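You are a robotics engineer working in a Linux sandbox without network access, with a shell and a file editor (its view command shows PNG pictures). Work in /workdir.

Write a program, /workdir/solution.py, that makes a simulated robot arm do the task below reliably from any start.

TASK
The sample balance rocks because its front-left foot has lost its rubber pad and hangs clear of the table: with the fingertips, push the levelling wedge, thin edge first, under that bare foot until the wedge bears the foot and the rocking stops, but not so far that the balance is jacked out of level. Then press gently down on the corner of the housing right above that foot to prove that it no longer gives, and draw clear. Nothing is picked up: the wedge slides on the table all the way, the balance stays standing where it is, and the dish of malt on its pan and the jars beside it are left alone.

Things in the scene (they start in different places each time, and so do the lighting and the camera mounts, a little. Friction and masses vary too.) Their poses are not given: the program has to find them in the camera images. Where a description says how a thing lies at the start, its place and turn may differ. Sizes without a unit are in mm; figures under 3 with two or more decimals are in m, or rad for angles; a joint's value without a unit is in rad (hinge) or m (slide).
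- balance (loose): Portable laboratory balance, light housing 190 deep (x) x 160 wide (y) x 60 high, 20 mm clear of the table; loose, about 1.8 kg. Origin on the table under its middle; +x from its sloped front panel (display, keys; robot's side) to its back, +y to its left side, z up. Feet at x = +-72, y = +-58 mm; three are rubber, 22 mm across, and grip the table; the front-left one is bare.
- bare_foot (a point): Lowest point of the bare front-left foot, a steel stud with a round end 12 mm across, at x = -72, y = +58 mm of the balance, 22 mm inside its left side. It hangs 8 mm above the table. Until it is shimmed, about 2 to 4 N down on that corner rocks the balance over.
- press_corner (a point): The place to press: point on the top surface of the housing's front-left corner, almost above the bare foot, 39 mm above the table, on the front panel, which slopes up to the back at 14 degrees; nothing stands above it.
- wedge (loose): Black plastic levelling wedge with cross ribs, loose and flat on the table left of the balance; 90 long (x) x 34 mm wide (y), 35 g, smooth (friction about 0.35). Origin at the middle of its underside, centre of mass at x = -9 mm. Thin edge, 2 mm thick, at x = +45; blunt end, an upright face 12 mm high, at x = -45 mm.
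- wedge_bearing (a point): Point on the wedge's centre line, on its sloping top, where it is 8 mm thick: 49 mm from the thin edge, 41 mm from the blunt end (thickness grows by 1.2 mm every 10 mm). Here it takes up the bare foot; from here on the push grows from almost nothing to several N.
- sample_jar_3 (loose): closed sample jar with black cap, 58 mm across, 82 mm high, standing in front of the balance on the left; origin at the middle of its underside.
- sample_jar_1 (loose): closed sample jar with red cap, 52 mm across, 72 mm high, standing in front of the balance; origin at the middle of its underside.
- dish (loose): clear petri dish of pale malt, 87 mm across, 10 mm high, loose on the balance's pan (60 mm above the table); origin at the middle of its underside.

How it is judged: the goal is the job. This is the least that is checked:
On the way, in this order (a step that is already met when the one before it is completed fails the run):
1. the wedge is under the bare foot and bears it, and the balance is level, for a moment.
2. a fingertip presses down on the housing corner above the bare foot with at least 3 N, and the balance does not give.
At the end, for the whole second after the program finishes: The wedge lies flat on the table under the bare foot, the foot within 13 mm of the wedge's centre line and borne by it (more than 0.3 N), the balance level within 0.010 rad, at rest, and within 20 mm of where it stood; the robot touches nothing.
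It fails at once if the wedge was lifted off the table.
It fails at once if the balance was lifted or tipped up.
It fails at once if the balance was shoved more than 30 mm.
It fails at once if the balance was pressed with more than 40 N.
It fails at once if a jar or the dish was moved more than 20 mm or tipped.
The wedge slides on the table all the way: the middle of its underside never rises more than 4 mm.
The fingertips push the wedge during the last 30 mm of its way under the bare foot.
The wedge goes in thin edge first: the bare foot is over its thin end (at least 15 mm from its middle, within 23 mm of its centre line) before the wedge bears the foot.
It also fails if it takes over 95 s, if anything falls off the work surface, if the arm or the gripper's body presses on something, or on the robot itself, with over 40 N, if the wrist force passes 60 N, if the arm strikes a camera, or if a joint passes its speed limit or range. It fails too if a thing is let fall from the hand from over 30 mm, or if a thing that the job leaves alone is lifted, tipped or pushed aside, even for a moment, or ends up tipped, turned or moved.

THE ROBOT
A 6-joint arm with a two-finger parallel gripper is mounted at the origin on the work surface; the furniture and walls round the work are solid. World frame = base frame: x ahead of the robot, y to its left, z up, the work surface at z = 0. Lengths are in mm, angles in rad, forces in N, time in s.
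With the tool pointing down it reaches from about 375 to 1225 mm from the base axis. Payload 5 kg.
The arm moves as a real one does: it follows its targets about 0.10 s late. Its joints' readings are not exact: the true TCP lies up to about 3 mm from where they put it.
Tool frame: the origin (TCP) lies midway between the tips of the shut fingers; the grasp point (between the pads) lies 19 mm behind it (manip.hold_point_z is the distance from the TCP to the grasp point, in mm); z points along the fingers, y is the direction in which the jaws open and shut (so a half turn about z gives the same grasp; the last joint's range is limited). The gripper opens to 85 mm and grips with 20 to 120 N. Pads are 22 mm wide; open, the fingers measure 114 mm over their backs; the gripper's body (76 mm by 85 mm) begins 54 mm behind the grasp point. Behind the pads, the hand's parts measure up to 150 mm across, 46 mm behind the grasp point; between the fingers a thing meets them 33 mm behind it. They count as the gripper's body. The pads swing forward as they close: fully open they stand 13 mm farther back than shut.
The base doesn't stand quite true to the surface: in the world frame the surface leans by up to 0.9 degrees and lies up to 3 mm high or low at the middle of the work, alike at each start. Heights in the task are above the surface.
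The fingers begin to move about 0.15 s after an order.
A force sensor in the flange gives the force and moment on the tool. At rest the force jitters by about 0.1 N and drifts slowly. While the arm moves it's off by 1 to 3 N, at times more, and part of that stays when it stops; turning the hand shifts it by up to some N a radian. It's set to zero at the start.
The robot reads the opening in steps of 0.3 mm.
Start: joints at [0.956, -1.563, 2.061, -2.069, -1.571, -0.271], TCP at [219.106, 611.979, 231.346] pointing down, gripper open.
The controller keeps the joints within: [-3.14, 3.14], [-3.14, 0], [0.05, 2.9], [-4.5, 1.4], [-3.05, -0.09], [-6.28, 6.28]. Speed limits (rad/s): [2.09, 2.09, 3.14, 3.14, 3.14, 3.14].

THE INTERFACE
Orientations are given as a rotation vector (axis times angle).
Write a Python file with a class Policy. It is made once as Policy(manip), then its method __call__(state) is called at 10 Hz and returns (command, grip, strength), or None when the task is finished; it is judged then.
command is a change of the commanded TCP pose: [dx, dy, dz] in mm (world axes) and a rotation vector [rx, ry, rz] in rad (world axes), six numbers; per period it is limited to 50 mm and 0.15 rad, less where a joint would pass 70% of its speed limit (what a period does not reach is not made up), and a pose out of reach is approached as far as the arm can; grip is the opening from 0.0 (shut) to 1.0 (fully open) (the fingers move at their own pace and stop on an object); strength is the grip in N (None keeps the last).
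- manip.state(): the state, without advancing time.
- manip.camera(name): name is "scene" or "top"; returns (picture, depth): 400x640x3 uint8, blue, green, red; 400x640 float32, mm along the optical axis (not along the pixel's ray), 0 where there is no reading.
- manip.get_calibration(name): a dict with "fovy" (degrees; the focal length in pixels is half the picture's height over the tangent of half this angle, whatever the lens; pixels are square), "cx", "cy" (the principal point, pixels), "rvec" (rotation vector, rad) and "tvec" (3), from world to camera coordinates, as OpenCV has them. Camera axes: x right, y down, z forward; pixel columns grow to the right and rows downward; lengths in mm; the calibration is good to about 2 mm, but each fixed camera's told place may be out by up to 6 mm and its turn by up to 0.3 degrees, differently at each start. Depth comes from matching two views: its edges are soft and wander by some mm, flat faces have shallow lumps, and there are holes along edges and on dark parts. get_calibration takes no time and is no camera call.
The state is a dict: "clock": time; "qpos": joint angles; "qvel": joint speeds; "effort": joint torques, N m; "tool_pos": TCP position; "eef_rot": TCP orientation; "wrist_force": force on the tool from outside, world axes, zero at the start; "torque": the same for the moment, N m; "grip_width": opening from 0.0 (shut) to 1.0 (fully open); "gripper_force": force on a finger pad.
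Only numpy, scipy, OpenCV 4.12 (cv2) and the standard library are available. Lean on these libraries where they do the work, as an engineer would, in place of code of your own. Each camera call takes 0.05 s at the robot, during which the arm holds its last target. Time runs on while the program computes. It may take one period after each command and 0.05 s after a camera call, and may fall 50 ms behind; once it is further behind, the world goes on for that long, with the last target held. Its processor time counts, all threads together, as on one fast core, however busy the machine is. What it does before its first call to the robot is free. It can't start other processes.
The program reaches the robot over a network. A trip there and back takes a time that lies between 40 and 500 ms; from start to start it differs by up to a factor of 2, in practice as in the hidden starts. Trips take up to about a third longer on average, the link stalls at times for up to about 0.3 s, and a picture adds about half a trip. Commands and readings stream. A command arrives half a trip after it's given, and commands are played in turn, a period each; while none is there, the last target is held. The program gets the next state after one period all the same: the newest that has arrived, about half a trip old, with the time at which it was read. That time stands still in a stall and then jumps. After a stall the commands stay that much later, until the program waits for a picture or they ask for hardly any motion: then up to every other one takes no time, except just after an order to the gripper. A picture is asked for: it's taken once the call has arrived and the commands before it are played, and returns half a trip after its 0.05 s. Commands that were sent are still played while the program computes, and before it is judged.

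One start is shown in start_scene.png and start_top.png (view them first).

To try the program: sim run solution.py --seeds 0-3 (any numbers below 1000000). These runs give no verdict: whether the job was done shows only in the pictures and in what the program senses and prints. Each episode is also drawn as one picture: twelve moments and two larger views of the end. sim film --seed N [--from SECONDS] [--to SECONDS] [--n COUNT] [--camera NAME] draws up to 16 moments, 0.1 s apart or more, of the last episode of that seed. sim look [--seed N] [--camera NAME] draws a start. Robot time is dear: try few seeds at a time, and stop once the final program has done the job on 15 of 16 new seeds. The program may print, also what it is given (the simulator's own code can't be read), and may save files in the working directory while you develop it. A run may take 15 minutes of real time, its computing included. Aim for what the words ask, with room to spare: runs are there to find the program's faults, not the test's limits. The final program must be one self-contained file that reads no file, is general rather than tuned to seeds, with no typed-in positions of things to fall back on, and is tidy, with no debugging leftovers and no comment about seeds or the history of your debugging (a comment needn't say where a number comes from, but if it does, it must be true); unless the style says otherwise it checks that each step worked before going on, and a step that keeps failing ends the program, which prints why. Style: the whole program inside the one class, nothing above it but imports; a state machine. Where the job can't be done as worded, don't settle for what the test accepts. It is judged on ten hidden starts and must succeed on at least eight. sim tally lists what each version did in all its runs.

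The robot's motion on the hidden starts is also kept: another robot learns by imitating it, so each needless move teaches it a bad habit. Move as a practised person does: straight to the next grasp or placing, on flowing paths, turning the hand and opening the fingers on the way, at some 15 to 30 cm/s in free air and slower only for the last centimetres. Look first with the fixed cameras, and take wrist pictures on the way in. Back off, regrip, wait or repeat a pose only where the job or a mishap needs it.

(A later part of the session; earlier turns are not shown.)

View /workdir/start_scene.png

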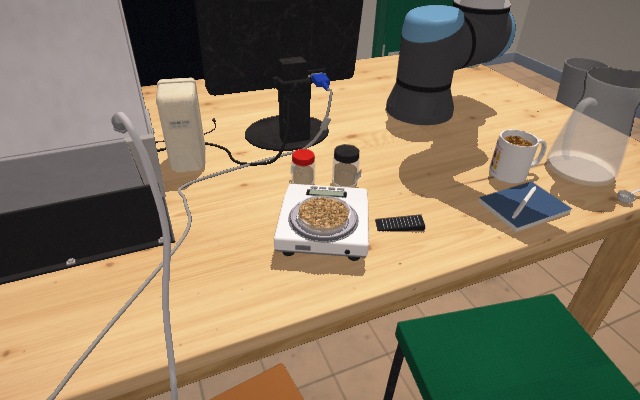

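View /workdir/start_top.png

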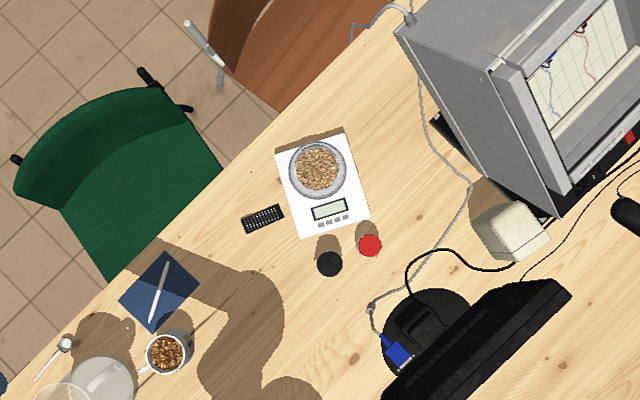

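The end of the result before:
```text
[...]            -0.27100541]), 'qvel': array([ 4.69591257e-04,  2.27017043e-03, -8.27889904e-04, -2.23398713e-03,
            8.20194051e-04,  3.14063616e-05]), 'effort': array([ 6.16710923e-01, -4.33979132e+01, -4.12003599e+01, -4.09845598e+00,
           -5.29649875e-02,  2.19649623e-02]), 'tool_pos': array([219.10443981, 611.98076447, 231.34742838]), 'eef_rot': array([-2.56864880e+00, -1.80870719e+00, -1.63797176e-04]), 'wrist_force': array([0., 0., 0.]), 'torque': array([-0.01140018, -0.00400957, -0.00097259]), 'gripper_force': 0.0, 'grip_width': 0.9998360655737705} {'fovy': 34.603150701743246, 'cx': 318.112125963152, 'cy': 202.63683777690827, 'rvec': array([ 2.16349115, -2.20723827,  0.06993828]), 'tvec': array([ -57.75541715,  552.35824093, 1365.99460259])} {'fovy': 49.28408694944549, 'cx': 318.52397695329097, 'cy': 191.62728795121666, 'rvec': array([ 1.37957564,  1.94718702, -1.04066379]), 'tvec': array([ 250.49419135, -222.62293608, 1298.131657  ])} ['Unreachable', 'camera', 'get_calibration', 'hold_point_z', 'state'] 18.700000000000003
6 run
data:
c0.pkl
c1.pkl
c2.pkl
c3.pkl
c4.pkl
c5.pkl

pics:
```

```bash
cd /workdir; cat > v.py <<'E'
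import pickle,numpy as np,cv2
order=[3,0,1,2,5,4]
for cam,(x0,y0,w,h) in (('top',(200,90,220,210)),('scene',(240,110,220,190))):
    ims=[];ds=[]
    for n in order:
        d=pickle.load(open(f'data/c{n}.pkl','rb'))
        im,dp=d[cam]; c=d[cam+'_cal']
        R=cv2.Rodrigues(c['rvec'])[0]; C=-R.T@c['tvec']; f=200/np.tan(np.radians(c['fovy']/2))
        print(cam,C,f)
        v,u=np.mgrid[:400,:640]
        P=np.stack([(u-c['cx'])/f*dp,(v-c['cy'])/f*dp,dp],-1)@R+C
        z=cv2.applyColorMap(np.clip((P[...,2]+10)*3,0,255).astype('u1'),cv2.COLORMAP_TURBO); z[dp==0]=0
        ims.append(cv2.resize(im[y0:y0+h,x0:x0+w],None,fx=3,fy=3,interpolation=cv2.INTER_CUBIC))
        ds.append(cv2.resize(z[y0:y0+h,x0:x0+w],None,fx=3,fy=3,interpolation=0))
    for a,nm in((ims,'c'),(ds,'d')):
        cv2.imwrite(f'{cam}_{nm}.png',np.vstack([np.hstack(a[:3]),np.hstack(a[3:])]))
E
python3 v.py
```

View /workdir/top_c.png

View /workdir/top_d.png

View /workdir/scene_c.png

View /workdir/scene_d.png

```text
top [ 481.64968251  -60.15654792 1378.03639683] 642.0638941798435
top [ 481.47327838  -70.81747115 1373.48046464] 642.0638941798435
top [ 467.44369318  -78.53091074 1402.15397691] 642.0638941798435
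top [ 482.74644699  -78.92417993 1397.22828251] 642.0638941798435
top [ 483.69894615  -72.58844822 1370.0896422 ] 642.0638941798435
top [ 457.80500907  -72.6000304  1399.82869599] 642.0638941798435
scene [1204.58774387  145.56867575  545.99666086] 435.99234021806
scene [1220.72935647  163.93503963  548.95574474] 435.99234021806
scene [1199.83301599  145.2124703   554.53731522] 435.99234021806
scene [1209.34038844  156.86003201  558.97774777] 435.99234021806
scene [1215.70764272  167.5939426   570.5837323 ] 435.99234021806
scene [1211.47588952  173.21930365  547.51744487] 435.99234021806
```

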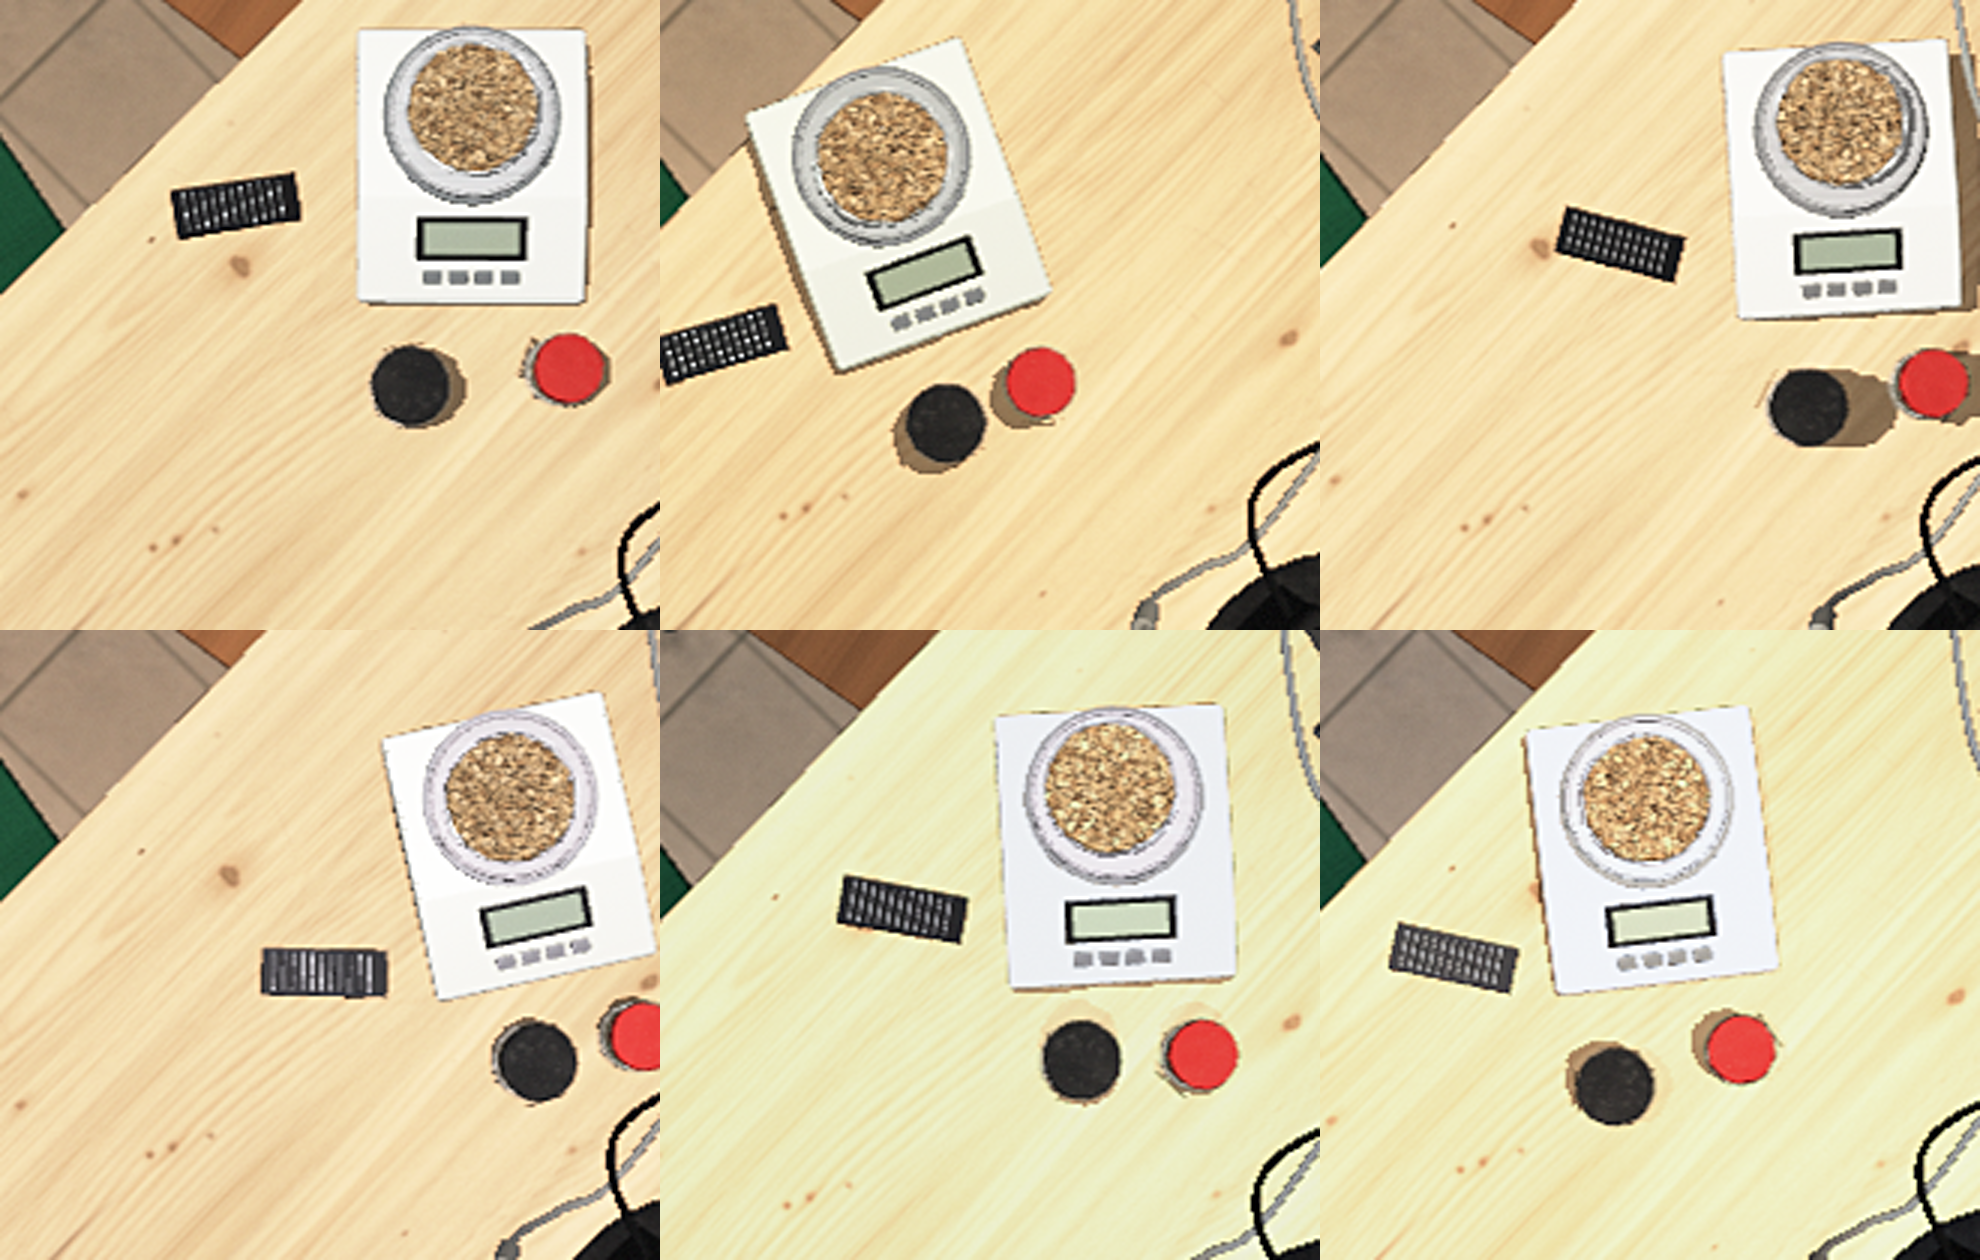

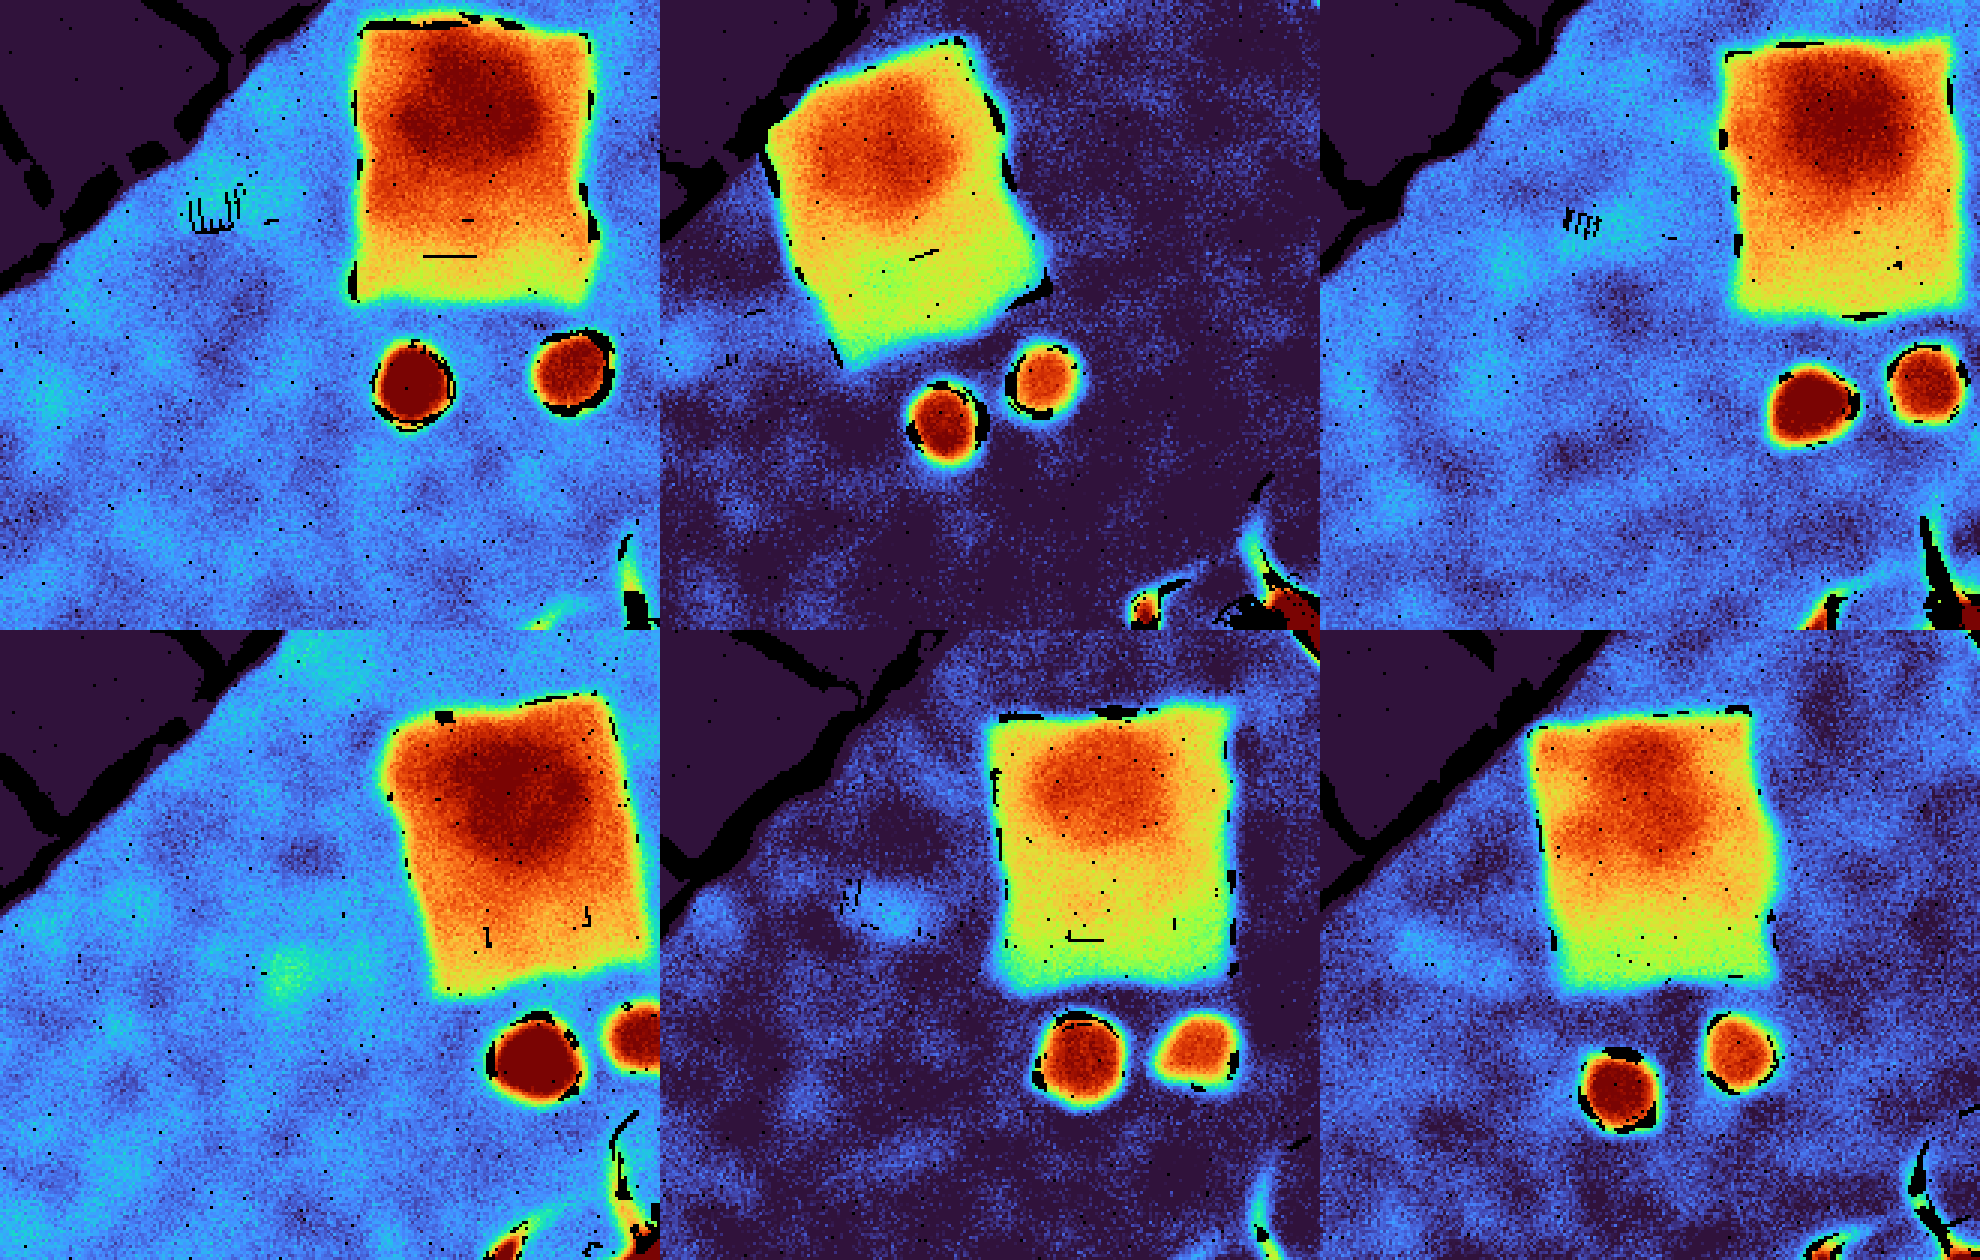

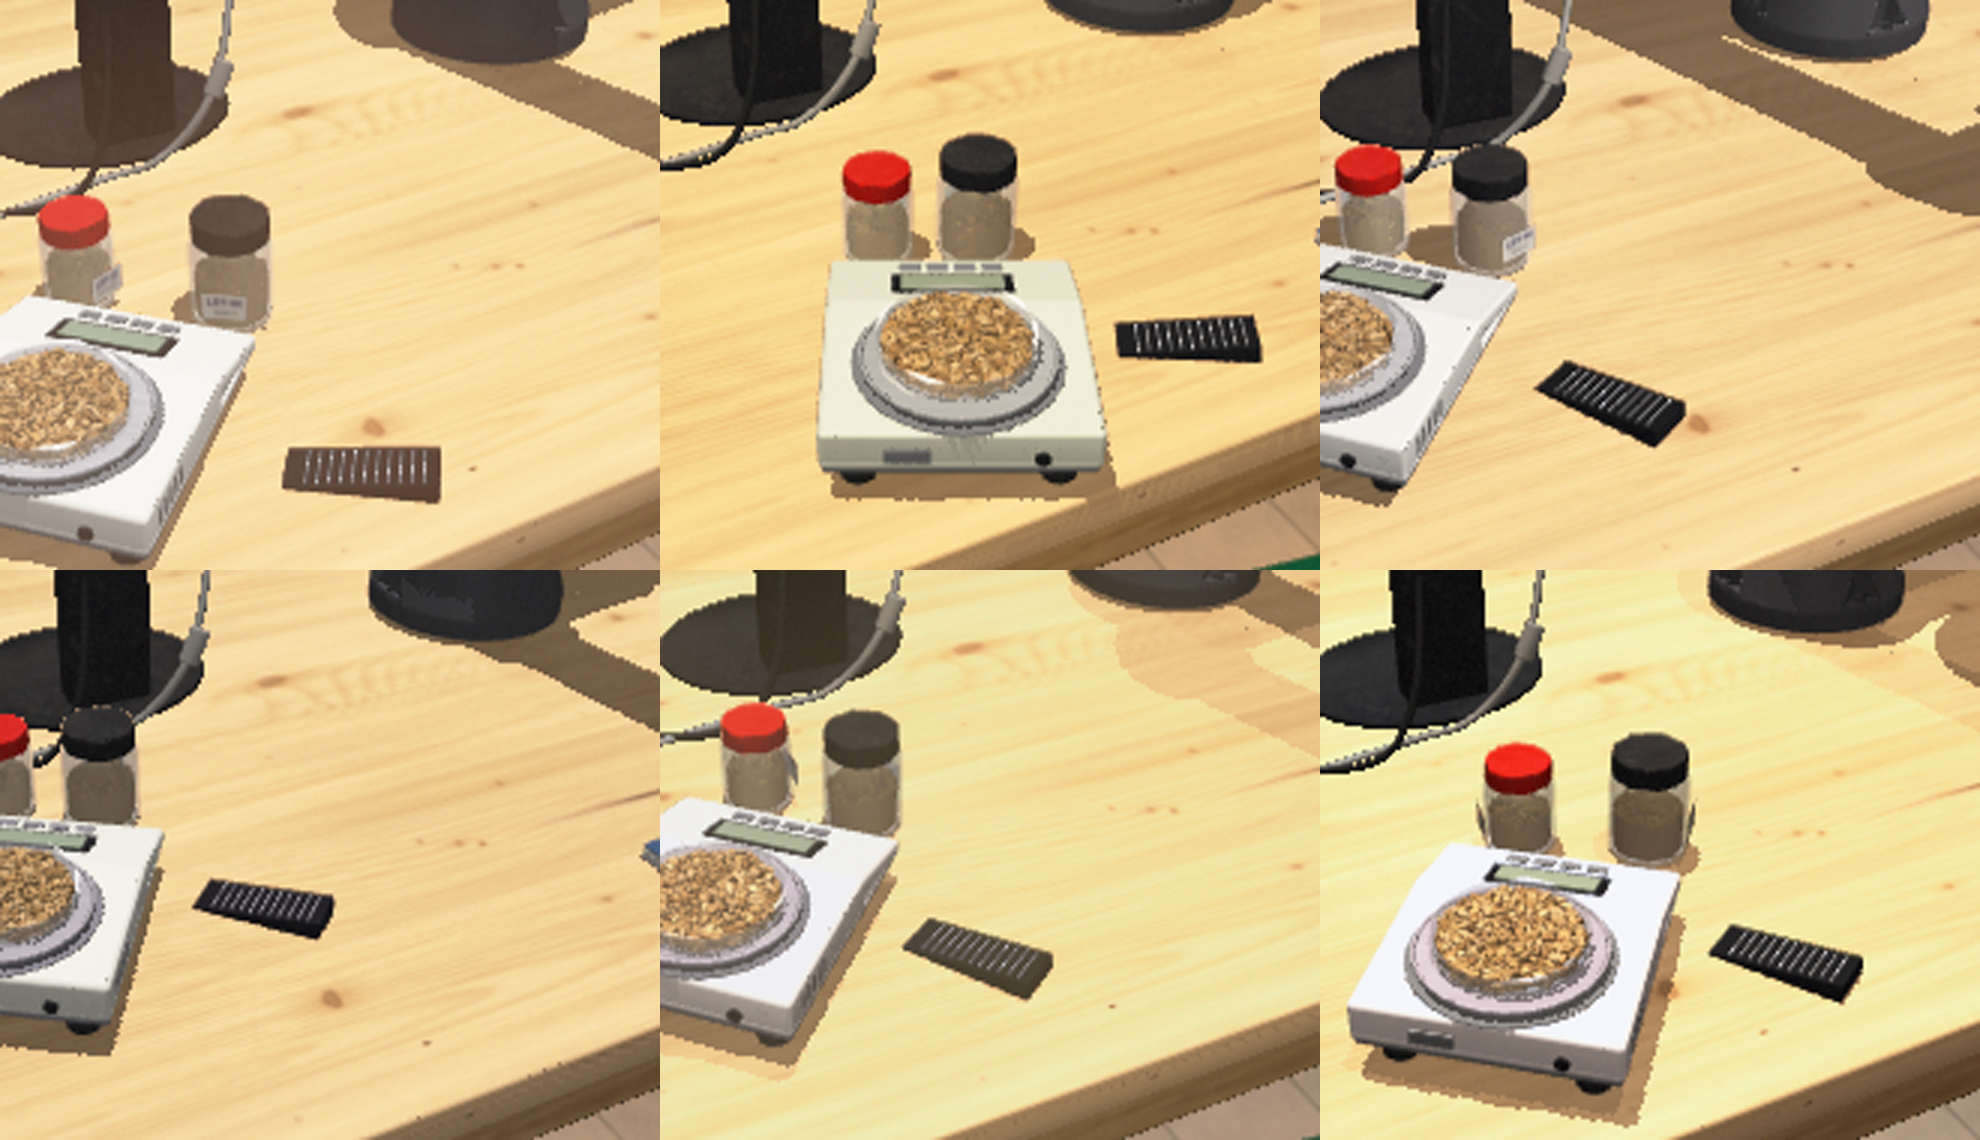

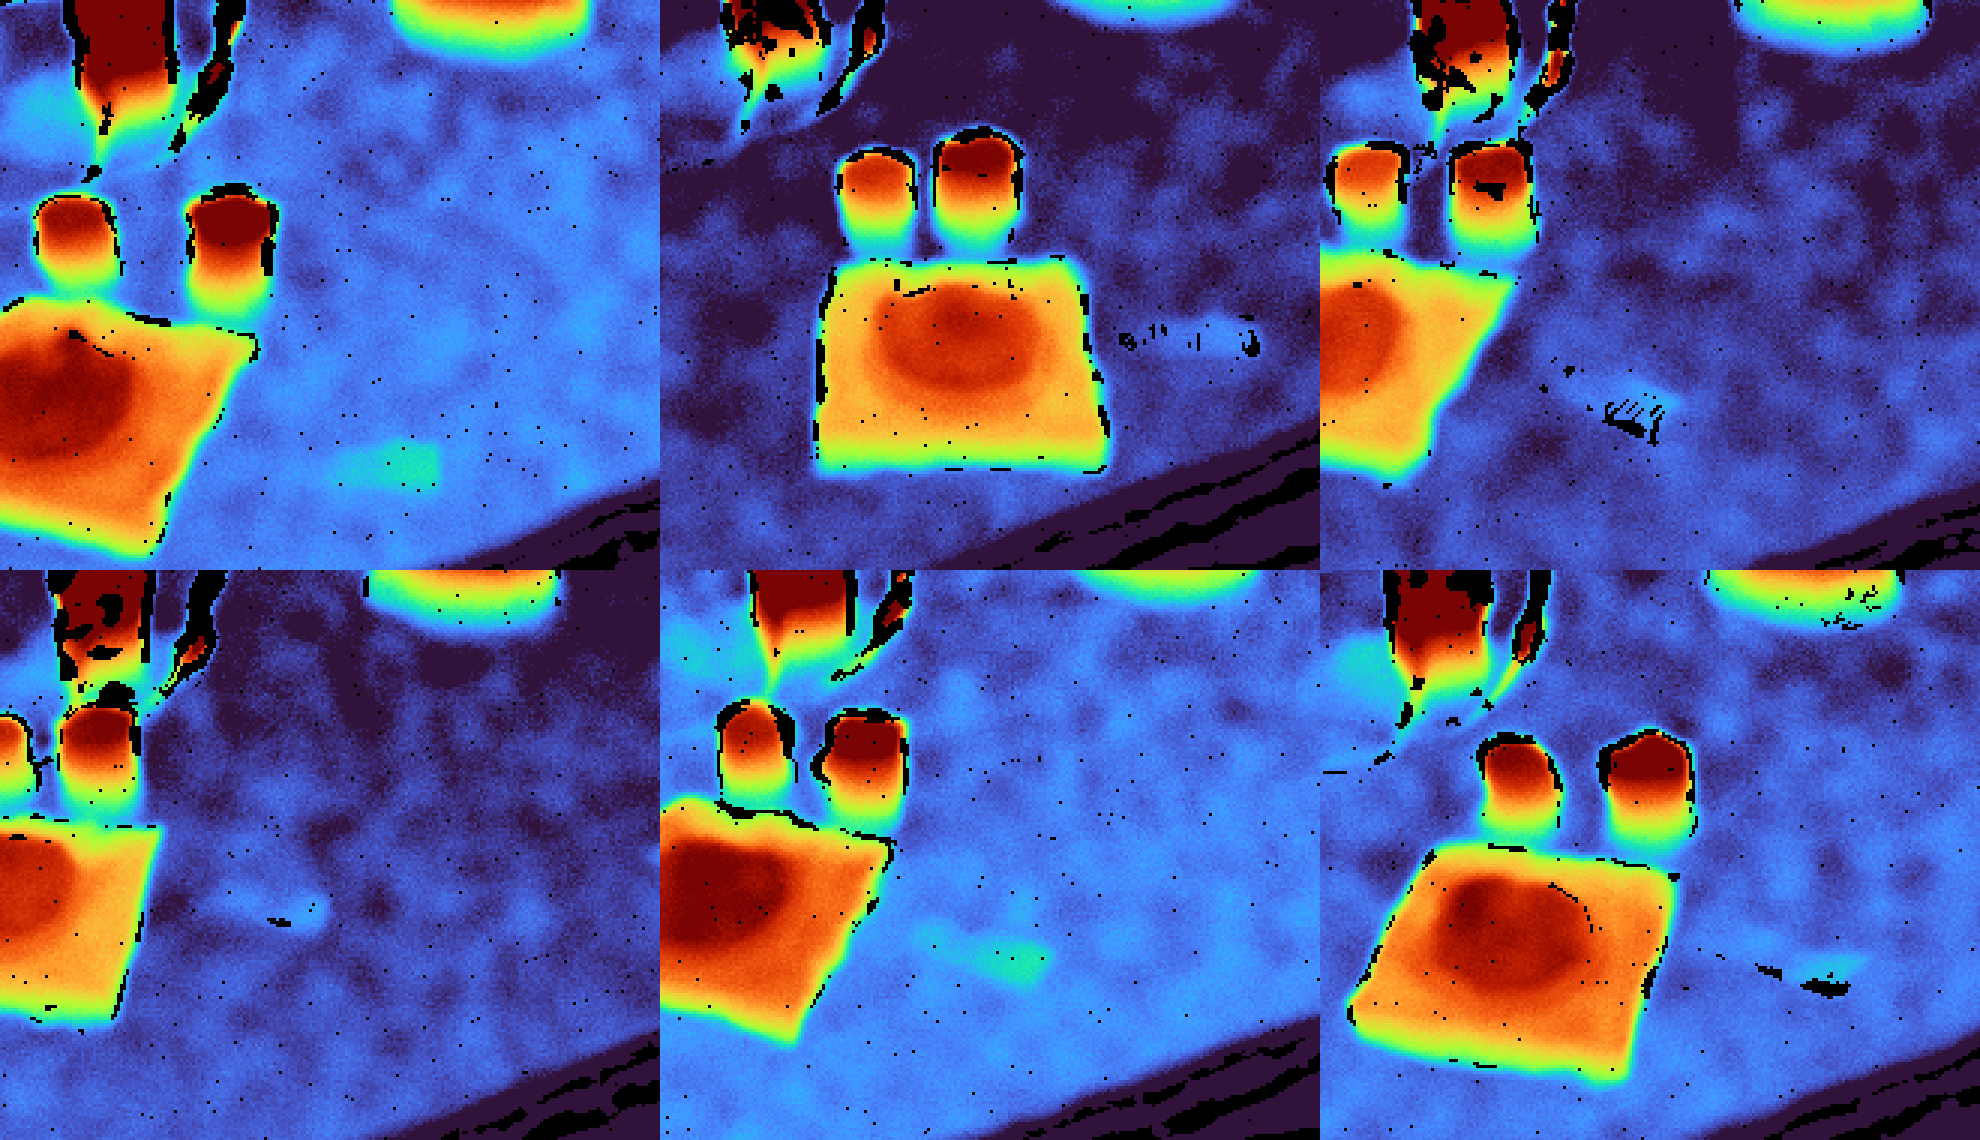

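```bash
cd /workdir; cat > per.py <<'E'
import cv2
import numpy as np
from scipy import ndimage
from scipy.optimize import least_squares

class P:
    HOUSING = np.array([(x, s * 80, z) for s in (-1, 1) for x, z in
                        ((-95, 20), (-95, 33), (-25, 50), (95, 50), (95, 20))], float)
    WEDGE = np.array([(x, s * 17, z) for s in (-1, 1) for x, z in
                      ((-45, 0), (-45, 12), (45, 2), (45, 0))], float)
    def view(self, name):
        picture, depth = self.manip.camera(name)
        cal = self.manip.get_calibration(name)
        rot = cv2.Rodrigues(np.asarray(cal["rvec"], float))[0]
        return {"picture": picture.astype(np.float32), "depth": depth, "rot": rot,
                "eye": -rot.T @ np.asarray(cal["tvec"], float),
                "focal": picture.shape[0] / 2 / np.tan(np.radians(cal["fovy"]) / 2),
                "centre": np.array([cal["cx"], cal["cy"]])}
    @staticmethod
    def project(view, points):
        local = (points - view["eye"]) @ view["rot"].T
        return view["focal"] * local[..., :2] / local[..., 2:] + view["centre"]
    @staticmethod
    def cloud(view):
        rows, cols = np.indices(view["depth"].shape, np.float32)
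        rays = np.dstack([(cols - view["centre"][0]) / view["focal"], (rows - view["centre"][1]) / view["focal"], np.ones_like(rows)])
        return rays * view["depth"][..., None] @ view["rot"] + view["eye"]
    @staticmethod
    def fit_table(points):
        points = points[np.abs(points[:, 2]) < 25]
        basis = np.c_[points[:, :2], np.ones(len(points))]
        plane = np.array([0, 0, np.median(points[:, 2])])
        for band in (12, 8, 5, 5):
            near = np.abs(basis @ plane - points[:, 2]) < band
            plane = np.linalg.lstsq(basis[near], points[near, 2], rcond=None)[0]
        return plane
    @staticmethod
    def place(model, pose, plane):
        c, s = np.cos(pose[2]), np.sin(pose[2])
        xy = model[..., :2] @ np.array([[c, s], [-s, c]]) + pose[:2]
        return np.concatenate([xy, (model[..., 2] + xy @ plane[:2] + plane[2])[..., None]], -1)
    def fit_outline(self, view, model, pose, signal, reaches):
        pose=np.array(pose,float)
        for reach in reaches:
            pixels = self.project(view, self.place(model, pose, view["table"]))
            hull = cv2.convexHull(pixels.astype(np.float32), returnPoints=False).ravel()
            pts, normals = [], []
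            for a, b in zip(hull, np.roll(hull, -1)):
                edge = pixels[b] - pixels[a]
                length = np.linalg.norm(edge)
                if length < 6: continue
                t = np.arange(2, length - 2) / length
                pts.append(model[a] + t[:, None] * (model[b] - model[a]))
                normals.append(np.tile([edge[1] / length, -edge[0] / length], (len(t), 1)))
            pts, normals = np.vstack(pts), np.vstack(normals)
            base = self.project(view, self.place(pts, pose, view["table"]))
            steps = np.arange(-reach, reach + .01, .25)
            probes = (base[:, None] + steps[:, None] * normals[:, None]).astype(np.float32)
            profile = cv2.remap(signal, probes[..., 0], probes[..., 1], cv2.INTER_LINEAR)
            rise = ndimage.gaussian_filter1d(profile, 2.5, axis=1, order=1, mode="nearest")
            seen = base + steps[rise.argmax(1)][:, None] * normals
            def miss(p):
                return ((self.project(view, self.place(pts, p, view["table"])) - seen) * normals).sum(1)
            fit = least_squares(miss, pose, loss="soft_l1", f_scale=.5, x_scale=[1, 1, .02], max_nfev=8)
            pose = fit.x
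        self.dbg=(seen,fit.fun)
        return pose, np.mean(np.abs(fit.fun) < 1.2)
    def find_balance(self, view, cloud, height):
        raised = ((height > 22) & (height < 90)).astype(np.uint8)
        raised = cv2.morphologyEx(raised, cv2.MORPH_CLOSE, np.ones((3, 3), np.uint8))
        raised = cv2.morphologyEx(raised, cv2.MORPH_OPEN, cv2.getStructuringElement(cv2.MORPH_ELLIPSE,(15,15)))
        count, labels, stats, _ = cv2.connectedComponentsWithStats(raised)
        best=None
        for i in range(1,count):
            if stats[i,4]<3000: continue
            m=(labels==i)&(height>22)&(height<90)
            xy=cloud[m][:,:2]
            c,size,ang=cv2.minAreaRect(xy.astype(np.float32))
            yaw=np.radians(ang)+(size[1]>size[0])*np.pi/2
            if ((xy-c)@[np.cos(yaw),np.sin(yaw)]*(height[m]-height[m].mean())).sum()<0: yaw-=np.pi
            err=abs(max(size)-190)+abs(min(size)-160)
            if best is None or err<best[0]: best=(err,np.array([*c,yaw]))
        return best
E
cat > t1.py <<'E'
import pickle,numpy as np,cv2,time
from per import P
np.set_printoptions(precision=2,suppress=True)
class M:
    def __init__(s,d): s.d=d
    def camera(s,n): return s.d[n]
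    def get_calibration(s,n): return s.d[n+'_cal']
out=[]
for n in [3,0,1,2,5,4]:
    p=P(); p.manip=M(pickle.load(open(f'data/c{n}.pkl','rb')))
    t=time.time()
    v=p.view('top'); cl=p.cloud(v); v['table']=p.fit_table(cl[::4,::4].reshape(-1,3))
    h=cl[...,2]-cl[...,:2]@v['table'][:2]-v['table'][2]
    e,b=p.find_balance(v,cl,h)
    def yel(v):
        im=v['picture']; return (im[...,2]+im[...,1]-2*im[...,0])/(im.sum(-1)+30)
    def lum(v): return np.log(cv2.morphologyEx(v['picture'][...,2],cv2.MORPH_OPEN,np.ones((1,1)))+60)
    b1,q=p.fit_outline(v,p.HOUSING,b,yel(v),(7,4,3)); dbg=[p.dbg[0]]
    r=v['picture'][...,2]; dark=((r<110)&(np.abs(h)<20)|(v['depth']==0)&(r<110)).astype('u1')
    dark=cv2.morphologyEx(dark,cv2.MORPH_CLOSE,np.ones((3,3)))
    cnt,lab,st,ce=cv2.connectedComponentsWithStats(dark); best=(1e9,)
    for i in range(1,cnt):
        if not 300<st[i,4]<1200: continue
        m=(lab==i)&(v['depth']>0)
        if m.sum()<50: continue
        c,size,ang=cv2.minAreaRect(cl[m][:,:2].astype('f4')); yaw=np.radians(ang)+(size[1]>size[0])*np.pi/2
        if (b1[:2]-c)@[np.cos(yaw),np.sin(yaw)]<0: yaw-=np.pi
        err=abs(max(size)-90)+abs(min(size)-34)
        if err<best[0]: best=(err,np.array([*c,yaw]))
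    w,qw=p.fit_outline(v,p.WEDGE,best[1],r,(4,2.5,2)); dbg.append(p.dbg[0])
    print(n,'t',time.time()-t,'err',e,best[0],'coarse',b,'bal',b1,q,'wedge',w,qw)
    s=p.view('scene'); cs=p.cloud(s); pts=cs[::2,::2].reshape(-1,3); s['table']=p.fit_table(pts[np.linalg.norm(pts[:,:2]-w[:2],axis=1)<400])
    b2,q2=p.fit_outline(s,p.HOUSING,b1,yel(s),(9,5,3)); d2=[p.dbg[0]]
    w2,qw2=p.fit_outline(s,p.WEDGE,w+np.r_[(b2-b1)[:2],0],s['picture'][...,2].copy(),(5,3,2)); d2.append(p.dbg[0])
    print('   scene-top bal',b2-b1,q2,'wedge',w2-w,qw2,'planes',*[np.r_[np.degrees(x['table'][:2]),x['table']@[550,150,1]] for x in (v,s)])
    foot=p.place(np.array([-72,58,0.]),b1,v['table'])[:2]; u=np.array([np.cos(w[2]),np.sin(w[2])])
    print('   foot along %.1f lateral %.1f heading %.1f'%((foot-w[:2])@u,(foot-w[:2])@[-u[1],u[0]],np.degrees((w[2]-b1[2]+np.pi/2+np.pi)%(2*np.pi)-np.pi)))
    row=[]
    for vv,bb,ww,dd in((v,b1,w,dbg),(s,b2,w2,d2)):
        im=cv2.resize(vv['picture'].astype('u1'),None,fx=4,fy=4,interpolation=cv2.INTER_CUBIC)
        for mod,po in((p.HOUSING,bb),(p.WEDGE,ww)):
            px=p.project(vv,p.place(mod,po,vv['table'])); cv2.polylines(im,[cv2.convexHull(((px+.5)*4).astype('i4'))],1,(255,0,0))
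        for x in np.vstack(dd): cv2.circle(im,tuple(((x+.5)*4).astype(int)),1,(0,0,255),-1)
        c=(p.project(vv,np.r_[.65*bb[:2]+.35*ww[:2],20])*4).astype(int)
        row.append(im[c[1]-250:c[1]+250,c[0]-330:c[0]+330])
    out.append(np.vstack(row))
cv2.imwrite('o.png',np.vstack([np.hstack(out[:3]),np.hstack(out[3:])]))
E
python3 t1.py
```

View /workdir/o.png

```text
3 t 0.09537410736083984 err 17.138107299804688 1.8904647827148438 coarse [ 686.   -135.98   -0.  ] bal [ 681.79 -133.38    0.  ] 1.0 wedge [658.34  32.64  -1.41] 1.0
   scene-top bal [-11.31  -1.41   0.01] 0.9400630914826499 wedge [-9.51  0.51  0.01] 1.0 planes [0.53 0.38 4.96] [0.22 0.49 4.21]
   foot along 98.7 lateral -65.6 heading 9.3
0 t 0.08344745635986328 err 24.893722534179688 2.260517120361328 coarse [626.27  11.05   0.29] bal [623.57   8.97   0.33] 1.0 wedge [529.96 139.9   -1.3 ] 1.0
   scene-top bal [ 4.19 -9.99  0.  ] 0.9044368600682594 wedge [ 4.9  -9.87  0.01] 1.0 planes [ 0.48  0.55 -7.18] [ 0.58  0.47 -5.05]
   foot along 97.7 lateral -20.0 heading -3.6
1 t 0.07375311851501465 err 26.699081420898438 2.2992782592773438 coarse [ 656.21 -189.58   -0.02] bal [ 655.04 -187.46    0.03] 1.0 wedge [617.16 -26.91  -1.85] 1.0
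   scene-top bal [-6.02  1.28  0.01] 0.7066666666666667 wedge [-5.21  2.79  0.01] 1.0 planes [0.71 0.51 3.35] [ 0.5   0.42 -3.51]
   foot along 110.6 lateral -5.3 heading -17.9
2 t 0.07474231719970703 err 20.340438842773438 1.3204498291015625 coarse [ 630.11 -182.83    0.2 ] bal [ 625.24 -182.83    0.21] 1.0 wedge [539.72 -43.83  -1.59] 1.0
   scene-top bal [0.22 3.47 0.01] 0.8790035587188612 wedge [ 0.73  5.07 -0.  ] 1.0 planes [0.5  0.13 6.12] [ 0.66  0.01 -3.59]
   foot along 96.8 lateral 5.4 heading -13.1
5 t 0.06385993957519531 err 26.860092163085938 1.0785789489746094 coarse [ 650.62 -148.92    0.05] bal [ 649.55 -147.76    0.02] 1.0 wedge [613.22   4.08  -1.77] 1.0
   scene-top bal [ 1.55 -5.23  0.02] 0.9347079037800687 wedge [ 2.38 -3.94  0.01] 1.0 planes [ 0.47  0.42 -7.2 ] [0.45 0.26 4.47]
   foot along 101.0 lateral -17.1 heading -12.9
4 t 0.06902098655700684 err 20.981918334960938 1.1057052612304688 coarse [638.8  -57.72   0.1 ] bal [635.4  -53.77   0.1 ] 1.0 wedge [563.37  92.49  -1.8 ] 1.0
   scene-top bal [ 1.4  -3.58  0.01] 0.9297658862876255 wedge [ 2.53 -2.4   0.02] 1.0 planes [ 0.57  0.38 -2.38] [0.44 0.31 1.44]
   foot along 94.2 lateral 16.3 heading -18.4
```

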